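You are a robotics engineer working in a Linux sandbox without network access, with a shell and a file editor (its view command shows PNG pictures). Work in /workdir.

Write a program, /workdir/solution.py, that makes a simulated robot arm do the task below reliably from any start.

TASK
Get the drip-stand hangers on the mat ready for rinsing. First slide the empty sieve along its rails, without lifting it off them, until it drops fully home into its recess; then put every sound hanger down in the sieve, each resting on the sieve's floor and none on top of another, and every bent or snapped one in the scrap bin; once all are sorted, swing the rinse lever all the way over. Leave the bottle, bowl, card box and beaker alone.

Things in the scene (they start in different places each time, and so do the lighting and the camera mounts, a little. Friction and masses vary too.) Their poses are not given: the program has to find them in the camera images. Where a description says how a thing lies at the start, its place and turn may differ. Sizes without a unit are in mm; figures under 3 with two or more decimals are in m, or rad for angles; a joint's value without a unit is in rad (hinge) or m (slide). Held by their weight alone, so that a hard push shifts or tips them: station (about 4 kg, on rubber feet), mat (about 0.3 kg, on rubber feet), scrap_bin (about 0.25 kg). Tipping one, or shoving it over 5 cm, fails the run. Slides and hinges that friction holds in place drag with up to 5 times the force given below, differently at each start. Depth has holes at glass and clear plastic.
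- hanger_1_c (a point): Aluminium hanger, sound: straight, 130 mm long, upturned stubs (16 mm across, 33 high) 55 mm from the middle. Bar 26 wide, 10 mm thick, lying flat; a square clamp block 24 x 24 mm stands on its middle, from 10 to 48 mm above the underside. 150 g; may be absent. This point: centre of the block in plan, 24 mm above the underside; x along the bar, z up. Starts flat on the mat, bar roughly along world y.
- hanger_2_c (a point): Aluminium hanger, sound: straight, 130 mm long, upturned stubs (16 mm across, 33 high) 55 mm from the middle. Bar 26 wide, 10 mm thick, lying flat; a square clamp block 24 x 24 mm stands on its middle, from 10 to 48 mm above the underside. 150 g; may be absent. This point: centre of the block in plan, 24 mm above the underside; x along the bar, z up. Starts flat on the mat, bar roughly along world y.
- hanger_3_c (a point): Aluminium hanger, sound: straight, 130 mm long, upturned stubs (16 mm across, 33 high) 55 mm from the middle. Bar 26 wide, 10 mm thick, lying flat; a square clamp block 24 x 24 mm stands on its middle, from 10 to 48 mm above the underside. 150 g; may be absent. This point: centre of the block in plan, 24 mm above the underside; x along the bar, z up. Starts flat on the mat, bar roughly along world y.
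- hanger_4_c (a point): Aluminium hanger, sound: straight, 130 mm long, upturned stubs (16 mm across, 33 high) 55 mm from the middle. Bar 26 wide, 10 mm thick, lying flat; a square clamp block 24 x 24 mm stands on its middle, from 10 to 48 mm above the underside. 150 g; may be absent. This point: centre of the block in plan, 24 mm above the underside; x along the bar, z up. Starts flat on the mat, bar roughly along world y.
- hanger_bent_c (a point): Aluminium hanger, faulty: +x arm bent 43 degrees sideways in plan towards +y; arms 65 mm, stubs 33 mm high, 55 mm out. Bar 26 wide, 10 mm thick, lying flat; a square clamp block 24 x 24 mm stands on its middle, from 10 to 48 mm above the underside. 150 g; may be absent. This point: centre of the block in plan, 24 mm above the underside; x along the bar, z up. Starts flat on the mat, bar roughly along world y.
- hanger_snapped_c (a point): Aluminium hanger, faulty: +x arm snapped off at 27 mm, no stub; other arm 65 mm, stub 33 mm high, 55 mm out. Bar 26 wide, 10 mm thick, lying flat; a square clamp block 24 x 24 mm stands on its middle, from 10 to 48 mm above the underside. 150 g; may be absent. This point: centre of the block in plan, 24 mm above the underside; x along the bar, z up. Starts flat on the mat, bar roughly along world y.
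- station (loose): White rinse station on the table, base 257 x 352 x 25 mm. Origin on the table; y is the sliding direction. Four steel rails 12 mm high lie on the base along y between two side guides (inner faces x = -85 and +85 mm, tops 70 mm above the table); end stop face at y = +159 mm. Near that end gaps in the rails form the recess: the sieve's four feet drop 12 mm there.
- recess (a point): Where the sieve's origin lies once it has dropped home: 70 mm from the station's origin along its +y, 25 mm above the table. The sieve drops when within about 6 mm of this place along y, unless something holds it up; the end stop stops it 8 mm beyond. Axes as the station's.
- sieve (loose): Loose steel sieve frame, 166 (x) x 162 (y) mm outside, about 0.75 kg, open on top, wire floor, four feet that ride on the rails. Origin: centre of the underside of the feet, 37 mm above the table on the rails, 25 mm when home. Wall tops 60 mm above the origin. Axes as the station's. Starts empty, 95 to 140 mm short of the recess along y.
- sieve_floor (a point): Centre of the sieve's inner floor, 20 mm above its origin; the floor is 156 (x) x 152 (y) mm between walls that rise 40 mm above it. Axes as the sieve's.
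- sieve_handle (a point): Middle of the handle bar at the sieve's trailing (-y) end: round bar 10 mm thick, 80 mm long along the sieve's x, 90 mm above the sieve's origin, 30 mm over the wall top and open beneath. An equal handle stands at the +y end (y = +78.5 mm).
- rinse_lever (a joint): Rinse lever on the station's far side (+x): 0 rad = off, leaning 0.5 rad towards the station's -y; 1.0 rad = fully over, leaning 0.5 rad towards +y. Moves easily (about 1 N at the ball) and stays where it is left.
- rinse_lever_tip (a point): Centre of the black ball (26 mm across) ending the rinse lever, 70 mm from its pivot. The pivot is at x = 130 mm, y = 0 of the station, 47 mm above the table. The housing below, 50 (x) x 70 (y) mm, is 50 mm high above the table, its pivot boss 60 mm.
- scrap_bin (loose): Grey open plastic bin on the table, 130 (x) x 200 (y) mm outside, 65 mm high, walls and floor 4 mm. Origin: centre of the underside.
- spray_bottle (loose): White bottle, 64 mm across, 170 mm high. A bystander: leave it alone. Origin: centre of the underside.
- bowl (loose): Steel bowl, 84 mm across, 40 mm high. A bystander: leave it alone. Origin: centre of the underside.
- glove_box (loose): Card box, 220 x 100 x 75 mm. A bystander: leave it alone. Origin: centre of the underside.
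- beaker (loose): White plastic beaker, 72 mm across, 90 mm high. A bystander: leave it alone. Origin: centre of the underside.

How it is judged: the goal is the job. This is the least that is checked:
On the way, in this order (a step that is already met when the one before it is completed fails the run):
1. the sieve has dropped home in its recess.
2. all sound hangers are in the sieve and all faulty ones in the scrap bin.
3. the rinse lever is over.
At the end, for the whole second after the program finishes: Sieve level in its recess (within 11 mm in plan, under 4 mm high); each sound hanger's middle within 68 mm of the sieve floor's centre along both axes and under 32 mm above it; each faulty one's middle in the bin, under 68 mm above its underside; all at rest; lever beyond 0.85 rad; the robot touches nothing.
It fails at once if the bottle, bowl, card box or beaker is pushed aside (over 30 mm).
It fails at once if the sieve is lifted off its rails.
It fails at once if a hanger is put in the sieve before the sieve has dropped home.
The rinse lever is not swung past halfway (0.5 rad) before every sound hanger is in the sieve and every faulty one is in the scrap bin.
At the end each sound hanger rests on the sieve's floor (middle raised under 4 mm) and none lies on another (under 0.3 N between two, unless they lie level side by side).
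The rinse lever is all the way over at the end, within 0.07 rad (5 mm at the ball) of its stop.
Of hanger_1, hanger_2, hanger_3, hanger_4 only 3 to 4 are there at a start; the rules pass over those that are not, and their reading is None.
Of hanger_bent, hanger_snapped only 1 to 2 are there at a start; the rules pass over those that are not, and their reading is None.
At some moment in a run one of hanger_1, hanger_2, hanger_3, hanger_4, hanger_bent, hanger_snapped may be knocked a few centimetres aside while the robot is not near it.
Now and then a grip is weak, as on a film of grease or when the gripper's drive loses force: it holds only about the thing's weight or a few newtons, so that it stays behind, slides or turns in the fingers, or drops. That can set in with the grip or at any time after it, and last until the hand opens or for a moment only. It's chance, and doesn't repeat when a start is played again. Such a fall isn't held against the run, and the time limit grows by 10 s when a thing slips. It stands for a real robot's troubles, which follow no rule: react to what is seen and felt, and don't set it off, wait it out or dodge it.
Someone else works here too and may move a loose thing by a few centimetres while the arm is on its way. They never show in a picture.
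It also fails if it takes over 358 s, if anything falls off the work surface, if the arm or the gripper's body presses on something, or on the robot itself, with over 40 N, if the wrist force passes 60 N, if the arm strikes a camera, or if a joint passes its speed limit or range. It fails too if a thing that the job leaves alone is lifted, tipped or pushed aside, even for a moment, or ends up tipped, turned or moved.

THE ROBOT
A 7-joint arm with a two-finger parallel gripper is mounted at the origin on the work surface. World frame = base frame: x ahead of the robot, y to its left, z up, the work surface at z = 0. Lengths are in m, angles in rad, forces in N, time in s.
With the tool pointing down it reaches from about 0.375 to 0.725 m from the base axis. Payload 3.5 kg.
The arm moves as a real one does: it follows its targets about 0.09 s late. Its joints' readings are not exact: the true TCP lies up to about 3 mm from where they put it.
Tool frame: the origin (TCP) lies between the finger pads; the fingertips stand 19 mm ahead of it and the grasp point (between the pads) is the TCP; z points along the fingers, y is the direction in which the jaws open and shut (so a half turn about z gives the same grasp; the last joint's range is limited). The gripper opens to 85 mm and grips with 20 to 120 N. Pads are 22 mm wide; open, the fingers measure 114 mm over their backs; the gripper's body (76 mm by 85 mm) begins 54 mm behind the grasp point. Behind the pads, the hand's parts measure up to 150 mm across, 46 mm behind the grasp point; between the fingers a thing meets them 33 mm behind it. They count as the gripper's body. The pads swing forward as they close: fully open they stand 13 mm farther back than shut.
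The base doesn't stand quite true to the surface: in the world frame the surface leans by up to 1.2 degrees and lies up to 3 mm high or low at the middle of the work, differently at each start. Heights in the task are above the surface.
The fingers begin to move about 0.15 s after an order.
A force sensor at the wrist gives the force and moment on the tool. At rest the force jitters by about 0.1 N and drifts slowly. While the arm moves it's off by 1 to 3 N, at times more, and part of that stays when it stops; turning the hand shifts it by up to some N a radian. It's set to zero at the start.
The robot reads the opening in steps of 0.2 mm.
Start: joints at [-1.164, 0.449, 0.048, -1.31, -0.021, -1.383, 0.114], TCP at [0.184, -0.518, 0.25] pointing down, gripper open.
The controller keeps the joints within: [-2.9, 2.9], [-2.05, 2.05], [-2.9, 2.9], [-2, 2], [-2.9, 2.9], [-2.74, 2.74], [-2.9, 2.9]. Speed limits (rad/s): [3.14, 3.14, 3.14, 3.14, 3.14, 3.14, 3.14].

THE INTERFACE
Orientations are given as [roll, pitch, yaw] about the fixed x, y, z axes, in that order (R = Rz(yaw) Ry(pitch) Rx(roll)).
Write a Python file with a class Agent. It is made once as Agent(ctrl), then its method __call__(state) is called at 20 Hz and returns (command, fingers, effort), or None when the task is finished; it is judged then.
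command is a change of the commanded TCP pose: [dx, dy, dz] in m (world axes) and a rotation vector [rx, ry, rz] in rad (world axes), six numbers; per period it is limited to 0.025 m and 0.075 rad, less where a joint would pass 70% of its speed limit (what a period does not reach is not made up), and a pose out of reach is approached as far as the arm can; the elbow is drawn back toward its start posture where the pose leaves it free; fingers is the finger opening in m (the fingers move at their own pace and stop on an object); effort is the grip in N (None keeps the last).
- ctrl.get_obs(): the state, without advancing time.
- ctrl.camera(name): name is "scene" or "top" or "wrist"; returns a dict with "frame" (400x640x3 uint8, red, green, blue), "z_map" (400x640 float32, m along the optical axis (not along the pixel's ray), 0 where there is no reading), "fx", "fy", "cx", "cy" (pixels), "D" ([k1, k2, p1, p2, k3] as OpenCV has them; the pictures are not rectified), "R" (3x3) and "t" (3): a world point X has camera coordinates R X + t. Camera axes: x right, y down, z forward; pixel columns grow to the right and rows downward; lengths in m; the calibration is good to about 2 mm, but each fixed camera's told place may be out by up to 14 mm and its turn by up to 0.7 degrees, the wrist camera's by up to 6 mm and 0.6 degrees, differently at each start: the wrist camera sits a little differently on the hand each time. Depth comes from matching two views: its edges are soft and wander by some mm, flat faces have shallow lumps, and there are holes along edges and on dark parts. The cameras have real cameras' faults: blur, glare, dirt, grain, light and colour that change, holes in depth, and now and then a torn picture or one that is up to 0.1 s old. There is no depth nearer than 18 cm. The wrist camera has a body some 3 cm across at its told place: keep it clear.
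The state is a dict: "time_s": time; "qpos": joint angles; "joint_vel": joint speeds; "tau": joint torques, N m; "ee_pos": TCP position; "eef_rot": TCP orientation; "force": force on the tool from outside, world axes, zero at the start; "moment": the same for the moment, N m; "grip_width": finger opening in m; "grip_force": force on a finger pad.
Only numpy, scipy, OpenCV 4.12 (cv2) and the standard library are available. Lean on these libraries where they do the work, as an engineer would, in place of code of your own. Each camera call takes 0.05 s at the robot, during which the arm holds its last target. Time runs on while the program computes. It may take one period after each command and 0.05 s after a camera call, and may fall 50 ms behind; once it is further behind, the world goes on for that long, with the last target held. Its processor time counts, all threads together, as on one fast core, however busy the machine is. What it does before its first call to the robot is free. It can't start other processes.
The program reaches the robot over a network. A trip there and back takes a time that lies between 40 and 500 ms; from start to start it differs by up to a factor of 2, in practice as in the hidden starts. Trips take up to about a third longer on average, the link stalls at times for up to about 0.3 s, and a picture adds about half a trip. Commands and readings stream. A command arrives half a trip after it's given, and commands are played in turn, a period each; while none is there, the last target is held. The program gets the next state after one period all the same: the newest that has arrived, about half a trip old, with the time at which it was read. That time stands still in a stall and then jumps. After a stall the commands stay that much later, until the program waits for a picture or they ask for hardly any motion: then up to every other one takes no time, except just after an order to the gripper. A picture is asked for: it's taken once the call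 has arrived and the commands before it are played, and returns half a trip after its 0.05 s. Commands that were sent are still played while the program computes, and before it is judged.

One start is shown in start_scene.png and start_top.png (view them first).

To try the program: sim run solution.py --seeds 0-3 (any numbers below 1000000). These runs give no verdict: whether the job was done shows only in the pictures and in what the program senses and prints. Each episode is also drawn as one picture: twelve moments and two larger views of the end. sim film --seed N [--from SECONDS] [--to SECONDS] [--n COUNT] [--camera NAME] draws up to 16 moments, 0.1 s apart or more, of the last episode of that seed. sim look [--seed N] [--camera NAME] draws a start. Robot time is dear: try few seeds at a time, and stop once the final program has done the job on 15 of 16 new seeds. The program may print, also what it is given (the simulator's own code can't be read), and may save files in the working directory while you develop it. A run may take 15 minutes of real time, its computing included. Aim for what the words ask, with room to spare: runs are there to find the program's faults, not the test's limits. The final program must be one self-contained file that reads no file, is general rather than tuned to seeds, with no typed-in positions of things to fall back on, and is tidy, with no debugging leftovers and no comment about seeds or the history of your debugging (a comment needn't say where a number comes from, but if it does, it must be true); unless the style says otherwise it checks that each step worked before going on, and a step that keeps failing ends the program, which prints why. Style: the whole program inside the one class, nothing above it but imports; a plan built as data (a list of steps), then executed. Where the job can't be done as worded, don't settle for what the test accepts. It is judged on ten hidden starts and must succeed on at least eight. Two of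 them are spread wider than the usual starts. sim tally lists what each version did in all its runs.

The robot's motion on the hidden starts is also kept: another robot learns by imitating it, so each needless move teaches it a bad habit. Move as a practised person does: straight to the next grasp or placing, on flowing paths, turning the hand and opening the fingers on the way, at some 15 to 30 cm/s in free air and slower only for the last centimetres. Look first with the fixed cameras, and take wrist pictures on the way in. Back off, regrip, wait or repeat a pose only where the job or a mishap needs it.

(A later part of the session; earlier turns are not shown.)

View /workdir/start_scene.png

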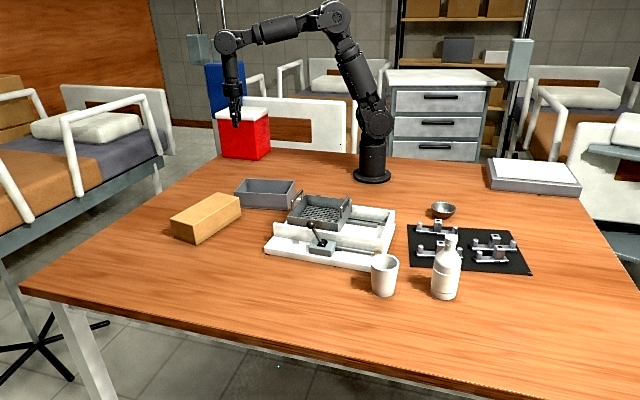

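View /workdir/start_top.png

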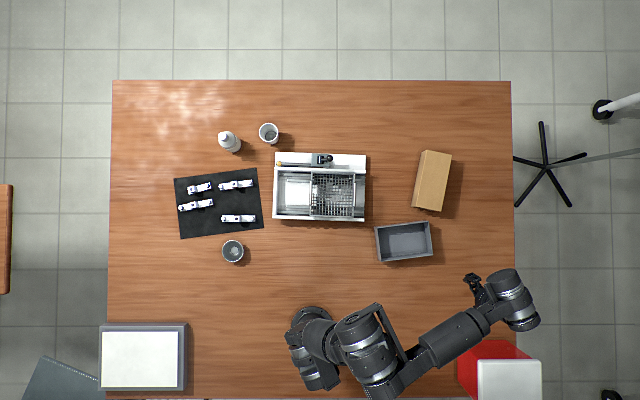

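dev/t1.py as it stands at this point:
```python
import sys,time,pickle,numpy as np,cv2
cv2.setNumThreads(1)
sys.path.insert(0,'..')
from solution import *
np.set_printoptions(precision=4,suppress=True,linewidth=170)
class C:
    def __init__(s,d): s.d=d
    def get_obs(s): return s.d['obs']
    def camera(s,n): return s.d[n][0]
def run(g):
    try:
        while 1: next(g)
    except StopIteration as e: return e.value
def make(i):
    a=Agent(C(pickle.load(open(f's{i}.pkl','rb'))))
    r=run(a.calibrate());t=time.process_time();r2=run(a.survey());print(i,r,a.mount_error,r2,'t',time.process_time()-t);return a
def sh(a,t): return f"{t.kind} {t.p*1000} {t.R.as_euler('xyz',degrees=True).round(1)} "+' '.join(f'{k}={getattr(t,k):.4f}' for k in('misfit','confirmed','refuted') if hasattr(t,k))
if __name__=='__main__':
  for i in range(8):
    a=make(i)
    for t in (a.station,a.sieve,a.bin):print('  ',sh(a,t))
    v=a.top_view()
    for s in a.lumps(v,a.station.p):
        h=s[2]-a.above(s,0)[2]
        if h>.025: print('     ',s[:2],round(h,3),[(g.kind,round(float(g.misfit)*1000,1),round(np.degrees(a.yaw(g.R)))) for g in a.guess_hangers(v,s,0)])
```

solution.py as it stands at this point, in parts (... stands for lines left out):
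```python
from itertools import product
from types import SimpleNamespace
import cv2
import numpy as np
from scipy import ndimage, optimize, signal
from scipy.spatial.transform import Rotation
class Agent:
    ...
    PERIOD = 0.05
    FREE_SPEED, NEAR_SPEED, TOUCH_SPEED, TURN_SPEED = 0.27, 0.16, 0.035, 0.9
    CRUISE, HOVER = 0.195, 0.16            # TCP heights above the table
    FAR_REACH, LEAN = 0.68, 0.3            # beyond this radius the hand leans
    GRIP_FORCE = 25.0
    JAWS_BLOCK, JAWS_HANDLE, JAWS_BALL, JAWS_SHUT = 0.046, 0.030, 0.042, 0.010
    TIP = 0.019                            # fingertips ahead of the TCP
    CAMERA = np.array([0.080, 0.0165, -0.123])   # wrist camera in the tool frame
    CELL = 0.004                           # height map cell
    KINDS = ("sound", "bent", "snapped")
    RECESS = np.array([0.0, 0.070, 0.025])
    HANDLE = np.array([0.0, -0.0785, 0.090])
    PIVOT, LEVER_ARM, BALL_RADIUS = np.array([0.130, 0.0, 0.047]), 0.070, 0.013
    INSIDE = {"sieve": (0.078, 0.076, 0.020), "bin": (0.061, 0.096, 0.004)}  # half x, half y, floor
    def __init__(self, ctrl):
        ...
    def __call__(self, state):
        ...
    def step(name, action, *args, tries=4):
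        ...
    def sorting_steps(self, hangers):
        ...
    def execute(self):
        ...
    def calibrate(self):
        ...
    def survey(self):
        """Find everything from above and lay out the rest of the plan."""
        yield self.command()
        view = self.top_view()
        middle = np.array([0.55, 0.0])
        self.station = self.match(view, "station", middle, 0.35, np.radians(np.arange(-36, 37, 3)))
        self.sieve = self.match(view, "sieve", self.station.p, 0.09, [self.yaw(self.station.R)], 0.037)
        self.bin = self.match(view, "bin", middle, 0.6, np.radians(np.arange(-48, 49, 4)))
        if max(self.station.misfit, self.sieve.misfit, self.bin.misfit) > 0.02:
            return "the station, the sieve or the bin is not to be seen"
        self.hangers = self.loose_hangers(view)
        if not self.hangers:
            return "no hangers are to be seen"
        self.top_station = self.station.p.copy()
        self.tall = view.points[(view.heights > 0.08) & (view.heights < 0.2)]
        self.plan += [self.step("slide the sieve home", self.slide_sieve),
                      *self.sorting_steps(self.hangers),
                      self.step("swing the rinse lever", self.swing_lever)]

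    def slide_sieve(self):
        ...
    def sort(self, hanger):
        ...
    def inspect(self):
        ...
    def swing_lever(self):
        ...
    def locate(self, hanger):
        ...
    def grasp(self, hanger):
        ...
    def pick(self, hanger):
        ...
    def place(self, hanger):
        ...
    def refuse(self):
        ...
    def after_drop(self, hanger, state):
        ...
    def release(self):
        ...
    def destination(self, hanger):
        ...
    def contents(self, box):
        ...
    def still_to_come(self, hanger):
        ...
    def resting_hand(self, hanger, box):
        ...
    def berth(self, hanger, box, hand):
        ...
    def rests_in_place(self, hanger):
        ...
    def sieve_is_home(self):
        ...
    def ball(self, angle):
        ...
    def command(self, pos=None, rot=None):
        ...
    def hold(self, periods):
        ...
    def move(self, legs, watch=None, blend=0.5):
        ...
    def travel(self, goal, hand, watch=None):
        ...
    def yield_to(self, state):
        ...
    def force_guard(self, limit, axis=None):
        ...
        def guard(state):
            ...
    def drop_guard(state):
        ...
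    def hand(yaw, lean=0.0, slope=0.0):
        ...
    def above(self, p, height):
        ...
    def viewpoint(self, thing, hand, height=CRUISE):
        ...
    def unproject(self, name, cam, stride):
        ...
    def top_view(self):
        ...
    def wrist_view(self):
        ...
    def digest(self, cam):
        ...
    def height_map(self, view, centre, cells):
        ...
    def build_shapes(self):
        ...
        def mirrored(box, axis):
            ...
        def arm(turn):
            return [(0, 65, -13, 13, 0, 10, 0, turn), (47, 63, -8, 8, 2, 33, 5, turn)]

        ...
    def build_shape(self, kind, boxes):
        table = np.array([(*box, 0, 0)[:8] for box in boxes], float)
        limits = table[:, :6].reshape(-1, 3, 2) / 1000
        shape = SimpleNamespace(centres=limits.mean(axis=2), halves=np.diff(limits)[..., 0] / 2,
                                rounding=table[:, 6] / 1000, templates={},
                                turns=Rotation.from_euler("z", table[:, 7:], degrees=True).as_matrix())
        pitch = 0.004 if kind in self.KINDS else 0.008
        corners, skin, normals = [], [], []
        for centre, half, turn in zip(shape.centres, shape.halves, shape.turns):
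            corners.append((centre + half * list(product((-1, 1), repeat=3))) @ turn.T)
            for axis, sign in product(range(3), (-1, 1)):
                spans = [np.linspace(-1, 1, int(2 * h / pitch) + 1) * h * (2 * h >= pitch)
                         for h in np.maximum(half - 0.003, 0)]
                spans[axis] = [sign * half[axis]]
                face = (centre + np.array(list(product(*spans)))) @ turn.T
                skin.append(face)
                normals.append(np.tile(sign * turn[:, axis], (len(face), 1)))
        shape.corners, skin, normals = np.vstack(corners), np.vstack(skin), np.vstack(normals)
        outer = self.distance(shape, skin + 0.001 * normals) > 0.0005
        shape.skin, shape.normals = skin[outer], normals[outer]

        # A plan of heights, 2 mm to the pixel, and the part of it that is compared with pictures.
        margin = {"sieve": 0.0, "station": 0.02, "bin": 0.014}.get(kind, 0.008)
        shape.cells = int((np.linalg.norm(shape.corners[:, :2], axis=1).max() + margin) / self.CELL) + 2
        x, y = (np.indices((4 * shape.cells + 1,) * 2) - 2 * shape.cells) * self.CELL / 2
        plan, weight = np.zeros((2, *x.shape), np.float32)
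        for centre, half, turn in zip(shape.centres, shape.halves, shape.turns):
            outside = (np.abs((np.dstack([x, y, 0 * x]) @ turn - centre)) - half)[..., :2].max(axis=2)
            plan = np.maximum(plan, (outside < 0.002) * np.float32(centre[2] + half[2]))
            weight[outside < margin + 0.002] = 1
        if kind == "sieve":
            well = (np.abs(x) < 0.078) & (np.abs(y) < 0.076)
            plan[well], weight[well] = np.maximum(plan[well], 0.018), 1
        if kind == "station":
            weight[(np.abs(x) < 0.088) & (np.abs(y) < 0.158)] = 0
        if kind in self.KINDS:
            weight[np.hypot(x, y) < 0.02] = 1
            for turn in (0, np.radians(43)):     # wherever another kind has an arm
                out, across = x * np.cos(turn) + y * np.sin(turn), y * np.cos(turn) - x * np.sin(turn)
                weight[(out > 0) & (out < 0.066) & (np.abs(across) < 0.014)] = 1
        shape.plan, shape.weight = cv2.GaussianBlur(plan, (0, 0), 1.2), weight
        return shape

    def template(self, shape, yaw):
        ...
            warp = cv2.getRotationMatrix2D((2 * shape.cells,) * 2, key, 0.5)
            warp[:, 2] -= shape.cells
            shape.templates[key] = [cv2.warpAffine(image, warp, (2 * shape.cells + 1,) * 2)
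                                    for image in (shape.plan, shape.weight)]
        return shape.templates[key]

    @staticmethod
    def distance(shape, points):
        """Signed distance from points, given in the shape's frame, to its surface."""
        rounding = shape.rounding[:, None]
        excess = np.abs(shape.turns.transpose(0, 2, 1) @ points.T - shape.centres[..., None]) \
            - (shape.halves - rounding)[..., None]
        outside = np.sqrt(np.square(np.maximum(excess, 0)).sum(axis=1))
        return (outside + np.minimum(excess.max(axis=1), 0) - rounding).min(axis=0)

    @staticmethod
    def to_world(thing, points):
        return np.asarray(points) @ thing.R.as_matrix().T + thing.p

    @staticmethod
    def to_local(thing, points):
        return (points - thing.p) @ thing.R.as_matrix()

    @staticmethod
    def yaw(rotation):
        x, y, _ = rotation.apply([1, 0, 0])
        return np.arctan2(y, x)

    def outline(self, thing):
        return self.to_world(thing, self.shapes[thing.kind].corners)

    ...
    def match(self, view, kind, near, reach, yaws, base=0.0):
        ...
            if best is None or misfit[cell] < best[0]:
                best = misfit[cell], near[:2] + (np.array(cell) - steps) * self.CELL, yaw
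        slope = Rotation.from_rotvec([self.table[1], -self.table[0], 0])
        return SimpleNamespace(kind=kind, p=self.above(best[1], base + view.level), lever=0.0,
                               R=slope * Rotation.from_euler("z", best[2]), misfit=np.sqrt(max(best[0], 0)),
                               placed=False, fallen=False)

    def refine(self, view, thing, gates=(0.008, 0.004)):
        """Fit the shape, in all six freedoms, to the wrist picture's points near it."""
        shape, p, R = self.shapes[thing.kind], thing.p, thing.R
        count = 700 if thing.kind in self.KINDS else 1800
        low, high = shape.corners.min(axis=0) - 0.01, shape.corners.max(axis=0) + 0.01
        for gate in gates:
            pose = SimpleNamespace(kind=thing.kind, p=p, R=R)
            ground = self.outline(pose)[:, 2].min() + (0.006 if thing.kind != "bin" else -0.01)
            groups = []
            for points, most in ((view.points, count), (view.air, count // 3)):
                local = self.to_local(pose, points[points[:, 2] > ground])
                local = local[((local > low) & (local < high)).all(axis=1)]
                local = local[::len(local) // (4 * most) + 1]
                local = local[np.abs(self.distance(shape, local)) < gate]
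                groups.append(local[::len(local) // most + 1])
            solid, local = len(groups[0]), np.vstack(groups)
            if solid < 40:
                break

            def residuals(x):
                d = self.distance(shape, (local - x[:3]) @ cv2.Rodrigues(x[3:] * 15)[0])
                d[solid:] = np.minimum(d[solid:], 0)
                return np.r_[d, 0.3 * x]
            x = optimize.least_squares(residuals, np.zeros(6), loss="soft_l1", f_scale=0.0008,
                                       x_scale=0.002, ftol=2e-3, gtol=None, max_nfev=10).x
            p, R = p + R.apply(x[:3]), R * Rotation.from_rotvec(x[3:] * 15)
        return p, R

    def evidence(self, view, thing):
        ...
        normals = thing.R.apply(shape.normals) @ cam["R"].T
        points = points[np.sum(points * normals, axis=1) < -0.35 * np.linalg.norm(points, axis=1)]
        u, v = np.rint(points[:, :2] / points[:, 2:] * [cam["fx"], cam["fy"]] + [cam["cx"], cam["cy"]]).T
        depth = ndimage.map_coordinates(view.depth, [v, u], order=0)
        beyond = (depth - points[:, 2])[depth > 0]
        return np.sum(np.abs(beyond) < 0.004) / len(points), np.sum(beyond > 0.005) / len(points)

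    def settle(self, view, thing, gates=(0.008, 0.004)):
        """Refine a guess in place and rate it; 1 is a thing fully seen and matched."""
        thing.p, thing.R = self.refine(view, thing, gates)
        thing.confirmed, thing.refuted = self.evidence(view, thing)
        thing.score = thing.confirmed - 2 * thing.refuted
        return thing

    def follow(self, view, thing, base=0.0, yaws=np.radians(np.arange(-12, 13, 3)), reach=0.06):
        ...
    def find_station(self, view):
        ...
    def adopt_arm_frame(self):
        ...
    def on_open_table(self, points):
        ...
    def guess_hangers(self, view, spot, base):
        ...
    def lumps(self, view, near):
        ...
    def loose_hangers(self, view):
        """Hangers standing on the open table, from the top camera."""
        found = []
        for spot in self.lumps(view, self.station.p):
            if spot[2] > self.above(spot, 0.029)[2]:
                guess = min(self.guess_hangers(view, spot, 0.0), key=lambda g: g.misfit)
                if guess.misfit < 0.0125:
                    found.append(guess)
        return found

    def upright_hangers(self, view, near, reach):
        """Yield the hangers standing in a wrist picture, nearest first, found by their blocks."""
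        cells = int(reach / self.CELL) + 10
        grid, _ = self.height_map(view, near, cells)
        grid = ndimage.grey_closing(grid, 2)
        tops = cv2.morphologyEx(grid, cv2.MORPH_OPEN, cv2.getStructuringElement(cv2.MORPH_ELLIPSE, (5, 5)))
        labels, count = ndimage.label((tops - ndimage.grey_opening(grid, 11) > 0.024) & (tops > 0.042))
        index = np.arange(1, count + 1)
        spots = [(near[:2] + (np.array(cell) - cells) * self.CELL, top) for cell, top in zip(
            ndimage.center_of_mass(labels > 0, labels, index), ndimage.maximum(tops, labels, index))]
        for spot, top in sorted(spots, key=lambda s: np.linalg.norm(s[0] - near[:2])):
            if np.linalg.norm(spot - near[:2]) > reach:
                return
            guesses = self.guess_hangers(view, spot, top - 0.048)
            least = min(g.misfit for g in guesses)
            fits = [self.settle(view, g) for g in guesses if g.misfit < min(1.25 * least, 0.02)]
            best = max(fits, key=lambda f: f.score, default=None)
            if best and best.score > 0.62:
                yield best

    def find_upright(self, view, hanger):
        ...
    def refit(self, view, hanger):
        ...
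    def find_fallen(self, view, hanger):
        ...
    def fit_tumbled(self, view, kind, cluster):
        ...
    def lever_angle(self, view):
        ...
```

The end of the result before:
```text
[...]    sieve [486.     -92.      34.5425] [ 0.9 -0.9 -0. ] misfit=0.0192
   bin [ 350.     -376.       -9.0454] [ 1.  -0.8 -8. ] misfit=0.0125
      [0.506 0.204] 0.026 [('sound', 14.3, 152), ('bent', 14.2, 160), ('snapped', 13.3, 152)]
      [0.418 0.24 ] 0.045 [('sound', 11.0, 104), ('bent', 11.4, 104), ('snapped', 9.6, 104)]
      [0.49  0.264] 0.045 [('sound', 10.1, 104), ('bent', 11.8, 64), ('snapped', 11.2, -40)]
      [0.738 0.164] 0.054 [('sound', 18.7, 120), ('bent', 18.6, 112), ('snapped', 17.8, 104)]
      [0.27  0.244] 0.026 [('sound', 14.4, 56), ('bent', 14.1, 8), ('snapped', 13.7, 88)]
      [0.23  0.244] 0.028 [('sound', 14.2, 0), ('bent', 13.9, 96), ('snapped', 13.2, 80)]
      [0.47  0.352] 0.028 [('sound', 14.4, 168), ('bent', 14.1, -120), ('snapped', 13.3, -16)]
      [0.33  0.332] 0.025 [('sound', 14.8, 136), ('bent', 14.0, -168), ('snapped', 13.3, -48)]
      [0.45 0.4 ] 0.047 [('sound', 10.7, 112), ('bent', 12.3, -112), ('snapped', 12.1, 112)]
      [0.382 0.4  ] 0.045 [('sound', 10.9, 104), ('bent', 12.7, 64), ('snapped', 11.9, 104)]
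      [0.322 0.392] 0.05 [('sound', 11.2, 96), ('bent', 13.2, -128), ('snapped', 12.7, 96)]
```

```bash
cd /workdir; sed -i 's/if max(self.station.misfit, self.sieve.misfit, self.bin.misfit) > 0.02:/if max(self.station.misfit, self.bin.misfit) > 0.019 or self.sieve.misfit > 0.03:/; s/self.above(spot, 0.029)/self.above(spot, 0.036)/; s/guess.misfit < 0.0125/guess.misfit < 0.0135/' solution.py; cd dev; cat > t2.py <<'E'
from t1 import *
pics,log=pickle.load(open('ex.pkl','rb'))
a=make(0)
def T(f,*x):
    t=time.process_time();r=f(*x);print('    time',f.__name__,round(time.process_time()-t,3));return r
os=a.settle
def st(v,t,*g):
    p=sh(a,t); r=os(v,t,*g);print('      ',p,'->',sh(a,r));return r
a.settle=st
for k in (1,2,3):
    v=T(a.digest,pics[k][0]);print(k,v.level,T(a.find_station,v),a.to_local(a.station,a.sieve.p))
    if k==1:a.adopt_arm_frame();print(a.top_shift,a.table)
for k in (4,5,6,7,8):
    v=a.digest(pics[k][0]);print(k,v.level)
    T(lambda:list(a.upright_hangers(v,pics[k][1]['ee_pos'],.09)))
v=a.digest(pics[9][0]);print(T(a.follow,v,a.bin))
E
OMP_NUM_THREADS=1 python3 t2.py
```

```text
0 None [-0.0027 -0.0062  0.0016] None t 1.2381675250000002
    time digest 0.009
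       sieve [590.     -68.      32.9617] [ 0.7  0.4 -3. ] misfit=0.0176 -> sieve [588.1285 -69.5559  37.8919] [ 0.4  0.1 -3.1] misfit=0.0176 confirmed=0.4267 refuted=0.3633
    time find_station 0.043
1 -0.0029614886996043215 False [ 0.0012 -0.0275  0.037 ]
[0. 0. 0.] [-0.0069  0.0118  0.0038]
    time digest 0.004
       sieve [590.     -68.      33.0065] [ 0.7  0.4 -3. ] misfit=0.0212 -> sieve [588.0189 -70.2053  36.3958] [-0.   1.2 -3. ] misfit=0.0212 confirmed=0.3567 refuted=0.1300
    time find_station 0.043
2 -0.0029166649662652863 False [ 0.0012 -0.0275  0.037 ]
    time digest 0.004
       sieve [586.     -84.      35.6962] [ 0.7  0.4 -3. ] misfit=0.0184 -> sieve [585.9344 -75.6886  34.0759] [ 1.4  0.3 -3.1] misfit=0.0184 confirmed=0.3000 refuted=0.0467
       station [551.2667 -15.2635  -0.2547] [ 0.7  0.4 -3.1] misfit=0.0190 -> station [549.3877  -5.9575  -0.72  ] [ 1.4  0.5 -2.5] misfit=0.0190 confirmed=0.1300 refuted=0.1702
    time find_station 0.096
3 -6.641400824335548e-05 False [-0.     -0.0275  0.037 ]
4 -0.0008931205662011837
       sound [469.5524 279.3969   7.2875] [  0.2  -0.7 104. ] misfit=0.0095 -> sound [467.7796 281.6068   6.4061] [  0.6  -1.3 102.9] misfit=0.0095 confirmed=0.8814 refuted=0.0565
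       snapped [469.5524 279.3969   7.2875] [ 0.8 -0.  32. ] misfit=0.0115 -> snapped [467.7376 282.317    6.5212] [  0.7  -1.7 104.3] misfit=0.0115 confirmed=0.8862 refuted=0.0488
       sound [543.5524 303.3969   7.5235] [ 0.3 -0.7 96. ] misfit=0.0089 -> sound [542.3464 304.3621   6.4083] [ 0.1 -1.4 95. ] misfit=0.0089 confirmed=0.9065 refuted=0.0144
       snapped [543.5524 303.3969   7.5235] [ -0.3   0.7 -80. ] misfit=0.0110 -> snapped [542.548  302.0827   6.3909] [  0.1   1.2 -85. ] misfit=0.0110 confirmed=0.8969 refuted=0.0206
    time <lambda> 0.311
5 0.0006562684078222203
       sound [447.8579 437.1202   9.4119] [  0.1  -0.8 112. ] misfit=0.0098 -> sound [445.2735 439.011    8.307 ] [  0.2  -1.4 109. ] misfit=0.0098 confirmed=0.8377 refuted=0.0455
       bent [443.8579 437.1202   9.4396] [  -0.6    0.5 -112. ] misfit=0.0121 -> bent [442.4013 438.4582   8.6179] [  -3.2   -0.5 -110.5] misfit=0.0121 confirmed=0.5714 refuted=0.3286
       snapped [447.8579 437.1202   9.4119] [ -0.2   0.8 -72. ] misfit=0.0114 -> snapped [445.7012 438.1048   8.355 ] [  0.1   1.3 -70.8] misfit=0.0114 confirmed=0.8125 refuted=0.0536
       sound [383.7467 427.4535   9.4632] [ 0.5 -0.6 80. ] misfit=0.0125 -> sound [381.4273 429.3396   8.6238] [ 1.4 -1.2 99.2] misfit=0.0125 confirmed=0.5365 refuted=0.1277
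       bent [383.7467 427.4535   9.4632] [ 0.3 -0.7 96. ] misfit=0.0107 -> bent [381.6286 429.8124   8.6594] [ 0.7 -1.3 99.9] misfit=0.0107 confirmed=0.7028 refuted=0.0482
       snapped [383.7467 427.4535   9.4632] [ -0.4   0.7 -88. ] misfit=0.0107 -> snapped [381.9994 425.2134   8.5737] [ -1.7   0.6 -79.5] misfit=0.0107 confirmed=0.5075 refuted=0.1960
       sound [506.6657 452.8049   9.3761] [ 0.3 -0.7 96. ] misfit=0.0098 -> sound [504.7252 455.6775   8.1783] [-0.1 -1.4 99.3] misfit=0.0098 confirmed=0.8636 refuted=0.0455
       bent [506.6657 452.8049   9.3761] [ 0.7 -0.3 56. ] misfit=0.0122 -> bent [505.9552 454.3055   8.3094] [ 0.7 -0.9 57.1] misfit=0.0122 confirmed=0.5355 refuted=0.3613
       snapped [506.6657 452.8049   9.3761] [ 0.3 -0.7 96. ] misfit=0.0116 -> snapped [504.6857 456.6147   8.3574] [-0.4 -1.6 98.8] misfit=0.0116 confirmed=0.8557 refuted=0.0103
    time <lambda> 0.47
6 -0.0002736752592456934
       sound [544.6976 304.5631   8.0762] [ 0.3 -0.7 96. ] misfit=0.0095 -> sound [542.6243 305.4012   7.0506] [-0.2 -1.4 95.1] misfit=0.0095 confirmed=0.8417 refuted=0.0072
       bent [544.6976 300.5631   8.0291] [ 0.7 -0.3 56. ] misfit=0.0118 -> bent [551.4208 305.0947   7.2333] [-0.5 -1.9 62.4] misfit=0.0118 confirmed=0.5929 refuted=0.1643
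       snapped [544.6976 304.5631   8.0762] [ 0.3 -0.7 96. ] misfit=0.0103 -> snapped [542.4123 307.0965   7.1993] [-0.1 -1.7 95. ] misfit=0.0103 confirmed=0.8763 refuted=0.0412
    time <lambda> 0.155
7 -0.0004641147368353919
       sound [465.3681 283.5724   7.7416] [  0.2  -0.7 104. ] misfit=0.0093 -> sound [464.8521 281.5241   6.8461] [  0.7  -0.8 102.8] misfit=0.0093 confirmed=0.7922 refuted=0.0519
       snapped [465.3681 283.5724   7.7416] [ -0.2   0.8 -72. ] misfit=0.0116 -> snapped [464.764  281.3451   6.9352] [ -0.9   0.7 -77.2] misfit=0.0116 confirmed=0.8144 refuted=0.0103
       sound [539.3681 305.5724   7.0537] [ 0.3 -0.7 96. ] misfit=0.0093 -> sound [540.5255 304.2746   6.1577] [ 0.5 -0.8 95.1] misfit=0.0093 confirmed=0.8117 refuted=0.0390
       snapped [543.3681 305.5724   7.026 ] [ -0.3   0.7 -80. ] misfit=0.0113 -> snapped [540.3157 303.8766   6.2638] [ -0.7   0.4 -85.1] misfit=0.0113 confirmed=0.8041 refuted=0.0206
    time <lambda> 0.275
8 0.0003305584135225789
       sound [468.9982 279.2509   6.6433] [  0.2  -0.7 104. ] misfit=0.0092 -> sound [467.2992 278.924    5.8484] [ -0.3  -0.8 103.2] misfit=0.0092 confirmed=0.8442 refuted=0.0519
       snapped [468.9982 279.2509   6.6433] [  0.2  -0.7 104. ] misfit=0.0112 -> snapped [468.5831 280.2583   6.0027] [  1.   -1.1 102.2] misfit=0.0112 confirmed=0.8247 refuted=0.0412
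       sound [541.6232 299.6259   7.49  ] [ 0.3 -0.7 96. ] misfit=0.0091 -> sound [543.0023 301.5785   6.498 ] [-0.7 -0.8 94.9] misfit=0.0091 confirmed=0.8182 refuted=0.0519
       snapped [541.6232 299.6259   7.49  ] [ 0.3 -0.7 96. ] misfit=0.0112 -> snapped [542.5988 301.9188   6.7469] [-0.3 -1.2 95.3] misfit=0.0112 confirmed=0.8144 refuted=0.0206
    time <lambda> 0.277
       bin [ 302.     -316.       -3.8511] [0.7 0.3 5. ] misfit=0.0129 -> bin [ 302.4462 -315.7835   -3.3605] [ 1.3 -0.2  6.2] misfit=0.0129 confirmed=0.7285 refuted=0.0034
    time follow 0.047
True
```

```bash
cd /workdir/dev; cat > sec.py <<'E'
from t1 import *
def sec(a,v,t,lim=.2):
    out=[]
    for ax in (0,1):
        im=np.zeros((450,900,3),np.uint8)
        px=lambda P:np.c_[450+P[:,ax]*4000,430-P[:,2]*4000].astype(int)
        S=a.shapes[t.kind]
        for c,h in zip(S.centres,S.halves):
            q=px(np.array([c-h,c+h]));cv2.rectangle(im,tuple(map(int,q[0])),tuple(map(int,q[1])),(0,160,0),1)
        for P,col in((v.points,(255,255,255)),(v.air,(0,0,255))):
            L=a.to_local(t,P);L=L[np.abs(L[:,1-ax])<.03];q=px(L);q=q[(q[:,0]>=0)&(q[:,0]<900)&(q[:,1]>=0)&(q[:,1]<450)];im[q[:,1],q[:,0]]=col
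        out.append(im)
    return np.hstack(out)
if __name__=='__main__':
    pics,log=pickle.load(open('ex.pkl','rb'));a=make(0);rows=[]
    for k in (1,3):
        v=a.digest(pics[k][0]);t=a.settle(v,a.match(v,'sieve',a.sieve.p,.05,[-.05],.037));rows.append(sec(a,v,t))
    v=a.digest(pics[4][0]);t=next(a.upright_hangers(v,np.array([.54,.3,0]),.05));t.kind='sound';rows.append(sec(a,v,t))
    cv2.imwrite('a.png',np.vstack(rows))
E
python3 sec.py
```

View /workdir/dev/a.png

```text
0 None [-0.0027 -0.0062  0.0016] None t 1.6378498060000002
```

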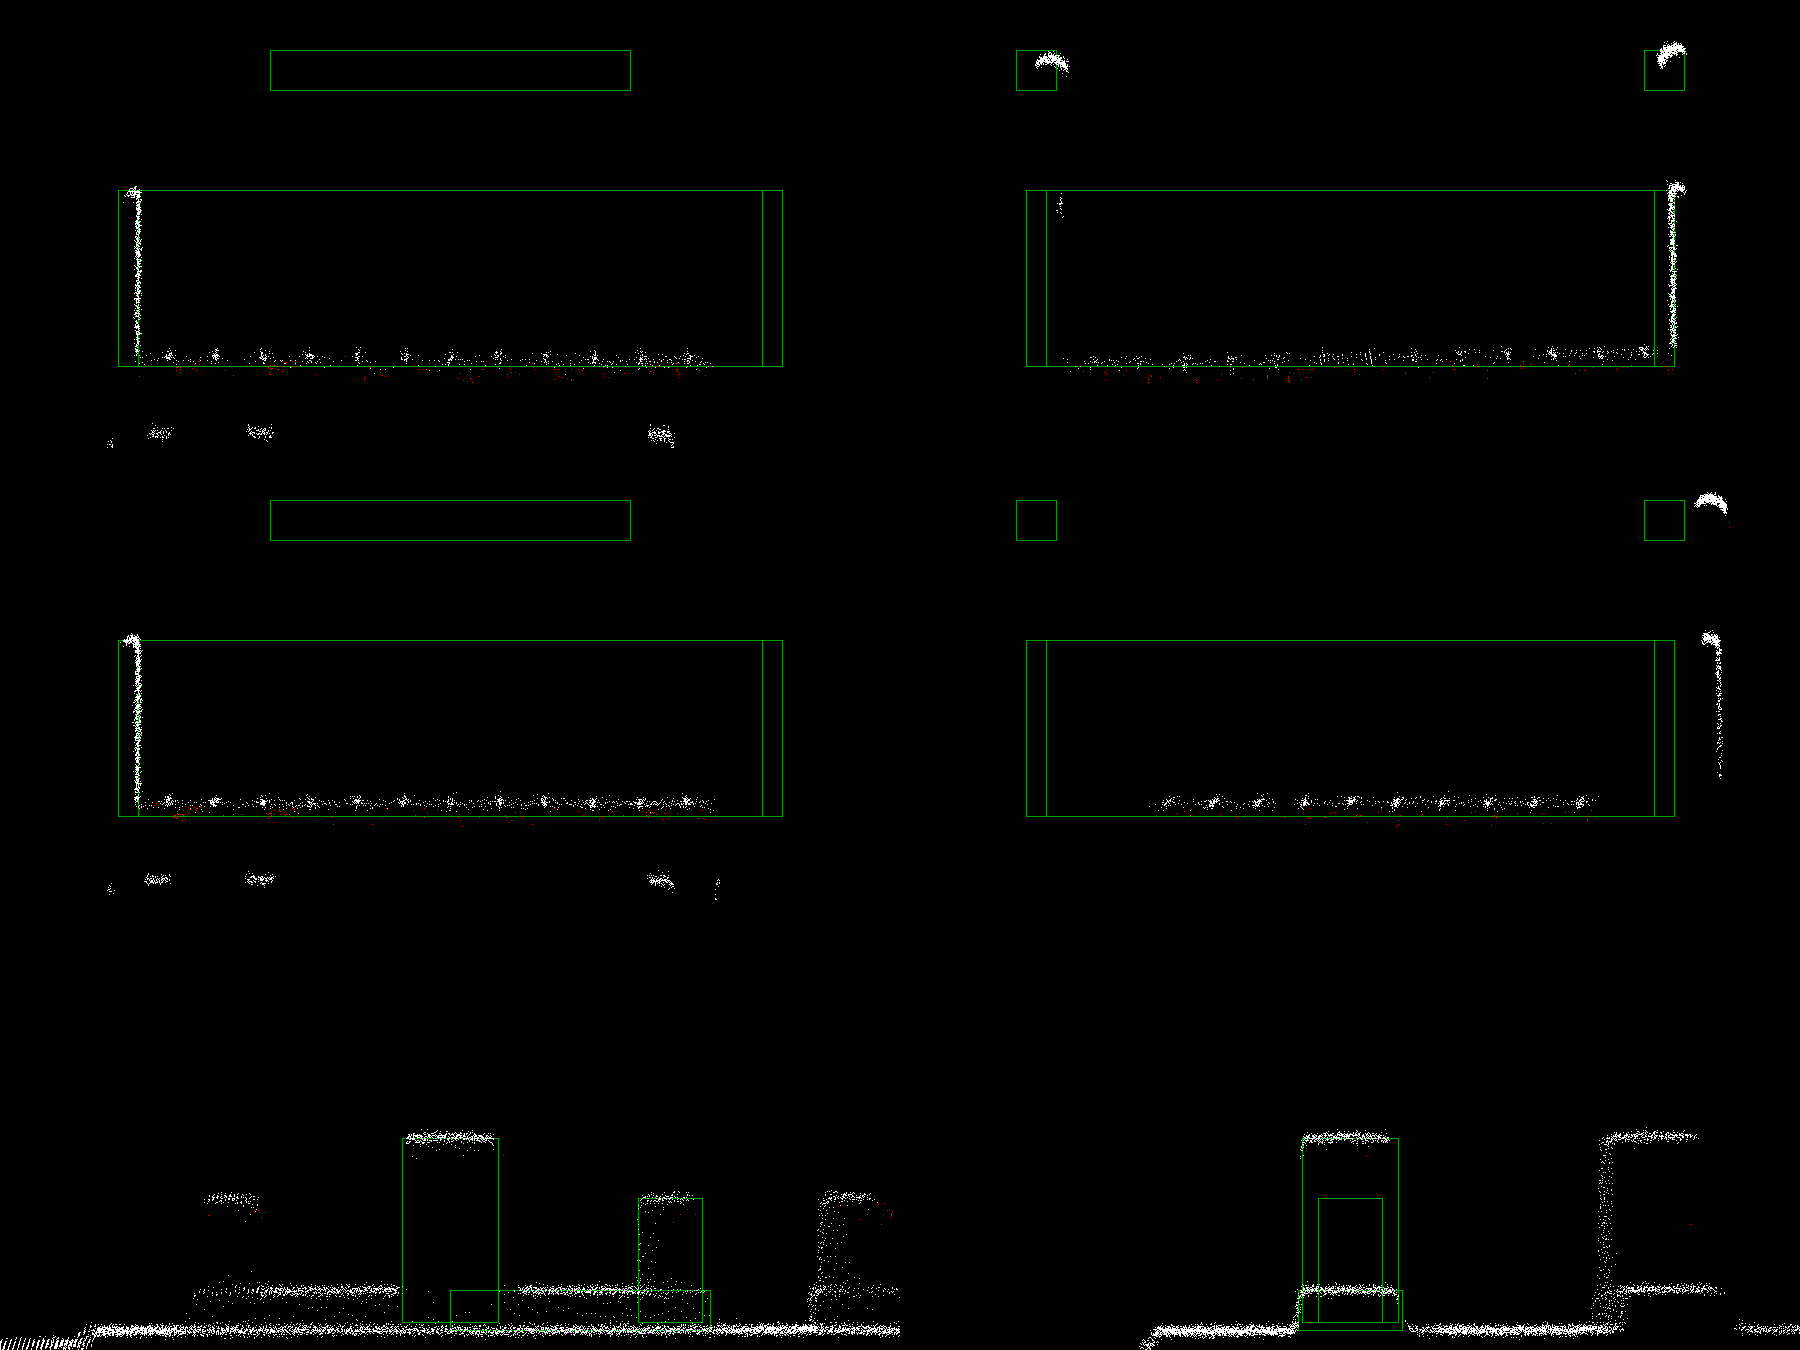

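```bash
cd /workdir; python3 - <<'E'
s=open('solution.py').read()
def rep(a,b):
    global s
    assert s.count(a)==1,a
    s=s.replace(a,b)
rep('''            weight[outside < margin + 0.002] = 1
        if kind == "sieve":
            well = (np.abs(x) < 0.078) & (np.abs(y) < 0.076)
            plan[well], weight[well] = np.maximum(plan[well], 0.018), 1
''','''            weight[outside < margin + 0.002] = 1
        if kind == "sieve":
            well = (np.abs(x) < 0.078) & (np.abs(y) < 0.076)
            plan[well], weight[well] = np.maximum(plan[well], 0.018), 1
            plan[np.abs(x) > 0.085] = 0.035      # the station's side guides
''')
rep('{"sieve": 0.0, "station": 0.02, "bin": 0.014}','{"sieve": 0.01, "station": 0.02, "bin": 0.014}')
rep('(47, 63, -8, 8, 2, 33, 5, turn)','(47, 63, -8, 8, 2, 33, 3, turn)')
rep('''    def distance(shape, points):
        """Signed distance from points, given in the shape's frame, to its surface."""
        rounding = shape.rounding[:, None]
        excess = np.abs(shape.turns.transpose(0, 2, 1) @ points.T - shape.centres[..., None]) \\
            - (shape.halves - rounding)[..., None]
        outside = np.sqrt(np.square(np.maximum(excess, 0)).sum(axis=1))
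        return (outside + np.minimum(excess.max(axis=1), 0) - rounding).min(axis=0)
''','''    def distance(shape, points):
        """Signed distance from points, given in the shape's frame, to its surface."""
        rounding = shape.rounding[:, None]
        excess = np.abs(shape.turns.transpose(0, 2, 1) @ points.T - shape.centres[..., None]) \\
            - (shape.halves - rounding)[..., None]
        outside = np.sqrt(np.square(np.maximum(excess, 0)).sum(axis=1))
        return (outside + np.minimum(excess.max(axis=1), 0) - rounding).min(axis=0)

    @staticmethod
    def facing_distance(shape, points, eye):
        """Distance to the nearest face turned to the eye, so that a thin wall's back attracts nothing."""
        unturn, halves = shape.turns.transpose(0, 2, 1), (shape.halves - shape.rounding[:, None])[..., None]
        local = unturn @ points.T - shape.centres[..., None]
        eye = (unturn @ eye - shape.centres)[..., None]
        beside = np.square(np.maximum(np.abs(local) - halves, 0))
        squares = beside.sum(axis=1, keepdims=True) - beside + np.square(local - np.sign(eye) * halves)
        squares = (squares + (np.abs(eye) < halves)).min(axis=1)
        return np.abs(np.sqrt(np.abs(squares)) - shape.rounding[:, None]).min(axis=0)
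''')
rep('''            solid, local = len(groups[0]), np.vstack(groups)
            if solid < 40:
                break

            def residuals(x):
                d = self.distance(shape, (local - x[:3]) @ cv2.Rodrigues(x[3:] * 15)[0])
                d[solid:] = np.minimum(d[solid:], 0)
                return np.r_[d, 0.3 * x]
''','''            (solid, air), eye = groups, self.to_local(pose, -view.t @ view.cam["R"])
            if len(solid) < 40:
                break

            def residuals(x):
                turn = cv2.Rodrigues(x[3:] * 15)[0]
                return np.r_[self.facing_distance(shape, (solid - x[:3]) @ turn, eye),
                             np.minimum(self.distance(shape, (air - x[:3]) @ turn), 0), 0.3 * x]
''')
rep("def refine(self, view, thing, gates=(0.008, 0.004))","def refine(self, view, thing, gates=(0.009, 0.004))")
rep("def settle(self, view, thing, gates=(0.008, 0.004))","def settle(self, view, thing, gates=(0.009, 0.004))")
rep("count = 700 if thing.kind in self.KINDS else 1800","count = 600 if thing.kind in self.KINDS else 1400")
rep("max(fits, key=lambda f: f.score, default=None)","max(fits, key=lambda f: f.score * len(self.shapes[f.kind].skin), default=None)")
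open('solution.py','w').write(s)
E
cd dev;OMP_NUM_THREADS=1 python3 t2.py | head -32
```

```text
0 None [-0.0027 -0.0062  0.0016] None t 1.260032678
    time digest 0.01
       sieve [590.     -68.      32.9617] [ 0.7  0.4 -3. ] misfit=0.0182 -> sieve [588.2846 -64.3084  37.1272] [ 1.4  0.3 -3.2] misfit=0.0182 confirmed=0.7592 refuted=0.0468
       station [553.6994 -39.8911  -3.4564] [ 0.7  0.4 -3.2] misfit=0.0175 -> station [546.0661 -40.0053   0.7799] [ 1.5 -0.1  6.4] misfit=0.0175 confirmed=0.0912 refuted=0.1646
    time find_station 0.089
1 -0.0029614886996043215 False [ 0.     -0.0275  0.037 ]
[-0.0003  0.0041  0.    ] [-0.0069  0.0118  0.0053]
    time digest 0.003
       sieve [592.2846 -68.3084  32.9877] [ 0.7  0.4 -3.2] misfit=0.0216 -> sieve [589.0368 -64.8898  37.5888] [ 1.4  0.2 -3.2] misfit=0.0216 confirmed=0.4167 refuted=0.0133
       station [550.4873 -40.4733  -3.3955] [ 0.7  0.4 -3.2] misfit=0.0177 -> station [537.4055 -50.3176   1.0063] [ 1.6 -0.2 10.1] misfit=0.0177 confirmed=0.0953 refuted=0.1379
    time find_station 0.088
2 -0.004439050393760774 False [ 0.     -0.0275  0.037 ]
    time digest 0.004
       sieve [589.0368 -88.8898  35.6365] [ 0.7  0.4 -3.2] misfit=0.0207 -> sieve [585.6741 -80.347   34.1601] [ 1.1  0.3 -3.2] misfit=0.0207 confirmed=0.2867 refuted=0.0867
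    time find_station 0.044
3 -0.001570655052639518 False [ 0.     -0.0275  0.037 ]
4 -0.002391163047567697
       sound [469.5524 279.3969   7.2875] [  0.2  -0.7 104. ] misfit=0.0095 -> sound [467.6032 282.523    6.4552] [  0.6  -1.3 102.9] misfit=0.0095 confirmed=0.8960 refuted=0.0578
       snapped [469.5524 279.3969   7.2875] [ 0.8 -0.  32. ] misfit=0.0115 -> snapped [468.3205 281.1449   6.3938] [  0.1  -1.3 102.3] misfit=0.0115 confirmed=0.9014 refuted=0.0493
       sound [543.5524 303.3969   7.5235] [ 0.3 -0.7 96. ] misfit=0.0089 -> sound [542.4211 304.2554   6.3061] [-0.4 -1.4 95.2] misfit=0.0089 confirmed=0.9065 refuted=0.0144
       snapped [543.5524 303.3969   7.5235] [ -0.3   0.7 -80. ] misfit=0.0110 -> snapped [542.742 299.945   6.275] [  0.3   1.1 -84.5] misfit=0.0110 confirmed=0.8144 refuted=0.0825
    time <lambda> 0.301
5 -0.0008642093092102805
       sound [447.8579 437.1202   9.4119] [  0.1  -0.8 112. ] misfit=0.0098 -> sound [445.2683 439.0477   8.2635] [  0.1  -1.4 108.8] misfit=0.0098 confirmed=0.8377 refuted=0.0455
       bent [443.8579 437.1202   9.4396] [  -0.6    0.5 -112. ] misfit=0.0121 -> bent [442.0488 437.7745   8.5169] [  -3.2   -0.5 -105. ] misfit=0.0121 confirmed=0.5786 refuted=0.3286
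       snapped [447.8579 437.1202   9.4119] [ -0.2   0.8 -72. ] misfit=0.0114 -> snapped [446.7941 434.2075   8.2614] [ -0.2   1.2 -71.1] misfit=0.0114 confirmed=0.6607 refuted=0.1696
       sound [383.7467 427.4535   9.4632] [ 0.5 -0.6 80. ] misfit=0.0125 -> sound [381.7029 428.2162   8.5899] [ 1.2 -1.2 99.2] misfit=0.0125 confirmed=0.5438 refuted=0.1350
       bent [383.7467 427.4535   9.4632] [ 0.3 -0.7 96. ] misfit=0.0107 -> bent [381.4184 429.989    8.5859] [ 1.  -1.1 99.9] misfit=0.0107 confirmed=0.7229 refuted=0.0321
       snapped [383.7467 427.4535   9.4632] [ -0.4   0.7 -88. ] misfit=0.0107 -> snapped [382.3594 423.9199   8.4639] [ -1.8   0.3 -76.7] misfit=0.0107 confirmed=0.5000 refuted=0.2376
       sound [506.6657 452.8049   9.3761] [ 0.3 -0.7 96. ] misfit=0.0098 -> sound [504.3772 455.6939   8.1494] [-0.2 -1.4 99.3] misfit=0.0098 confirmed=0.8766 refuted=0.0519
       bent [506.6657 452.8049   9.3761] [ 0.7 -0.3 56. ] misfit=0.0122 -> bent [506.0005 449.5005   8.1633] [ 0.5 -1.1 53.4] misfit=0.0122 confirmed=0.3947 refuted=0.4539
       snapped [506.6657 452.8049   9.3761] [ 0.3 -0.7 96. ] misfit=0.0116 -> snapped [504.259  456.4626   8.3002] [-0.2 -1.6 99.2] misfit=0.0116 confirmed=0.8763 refuted=0.0000
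```

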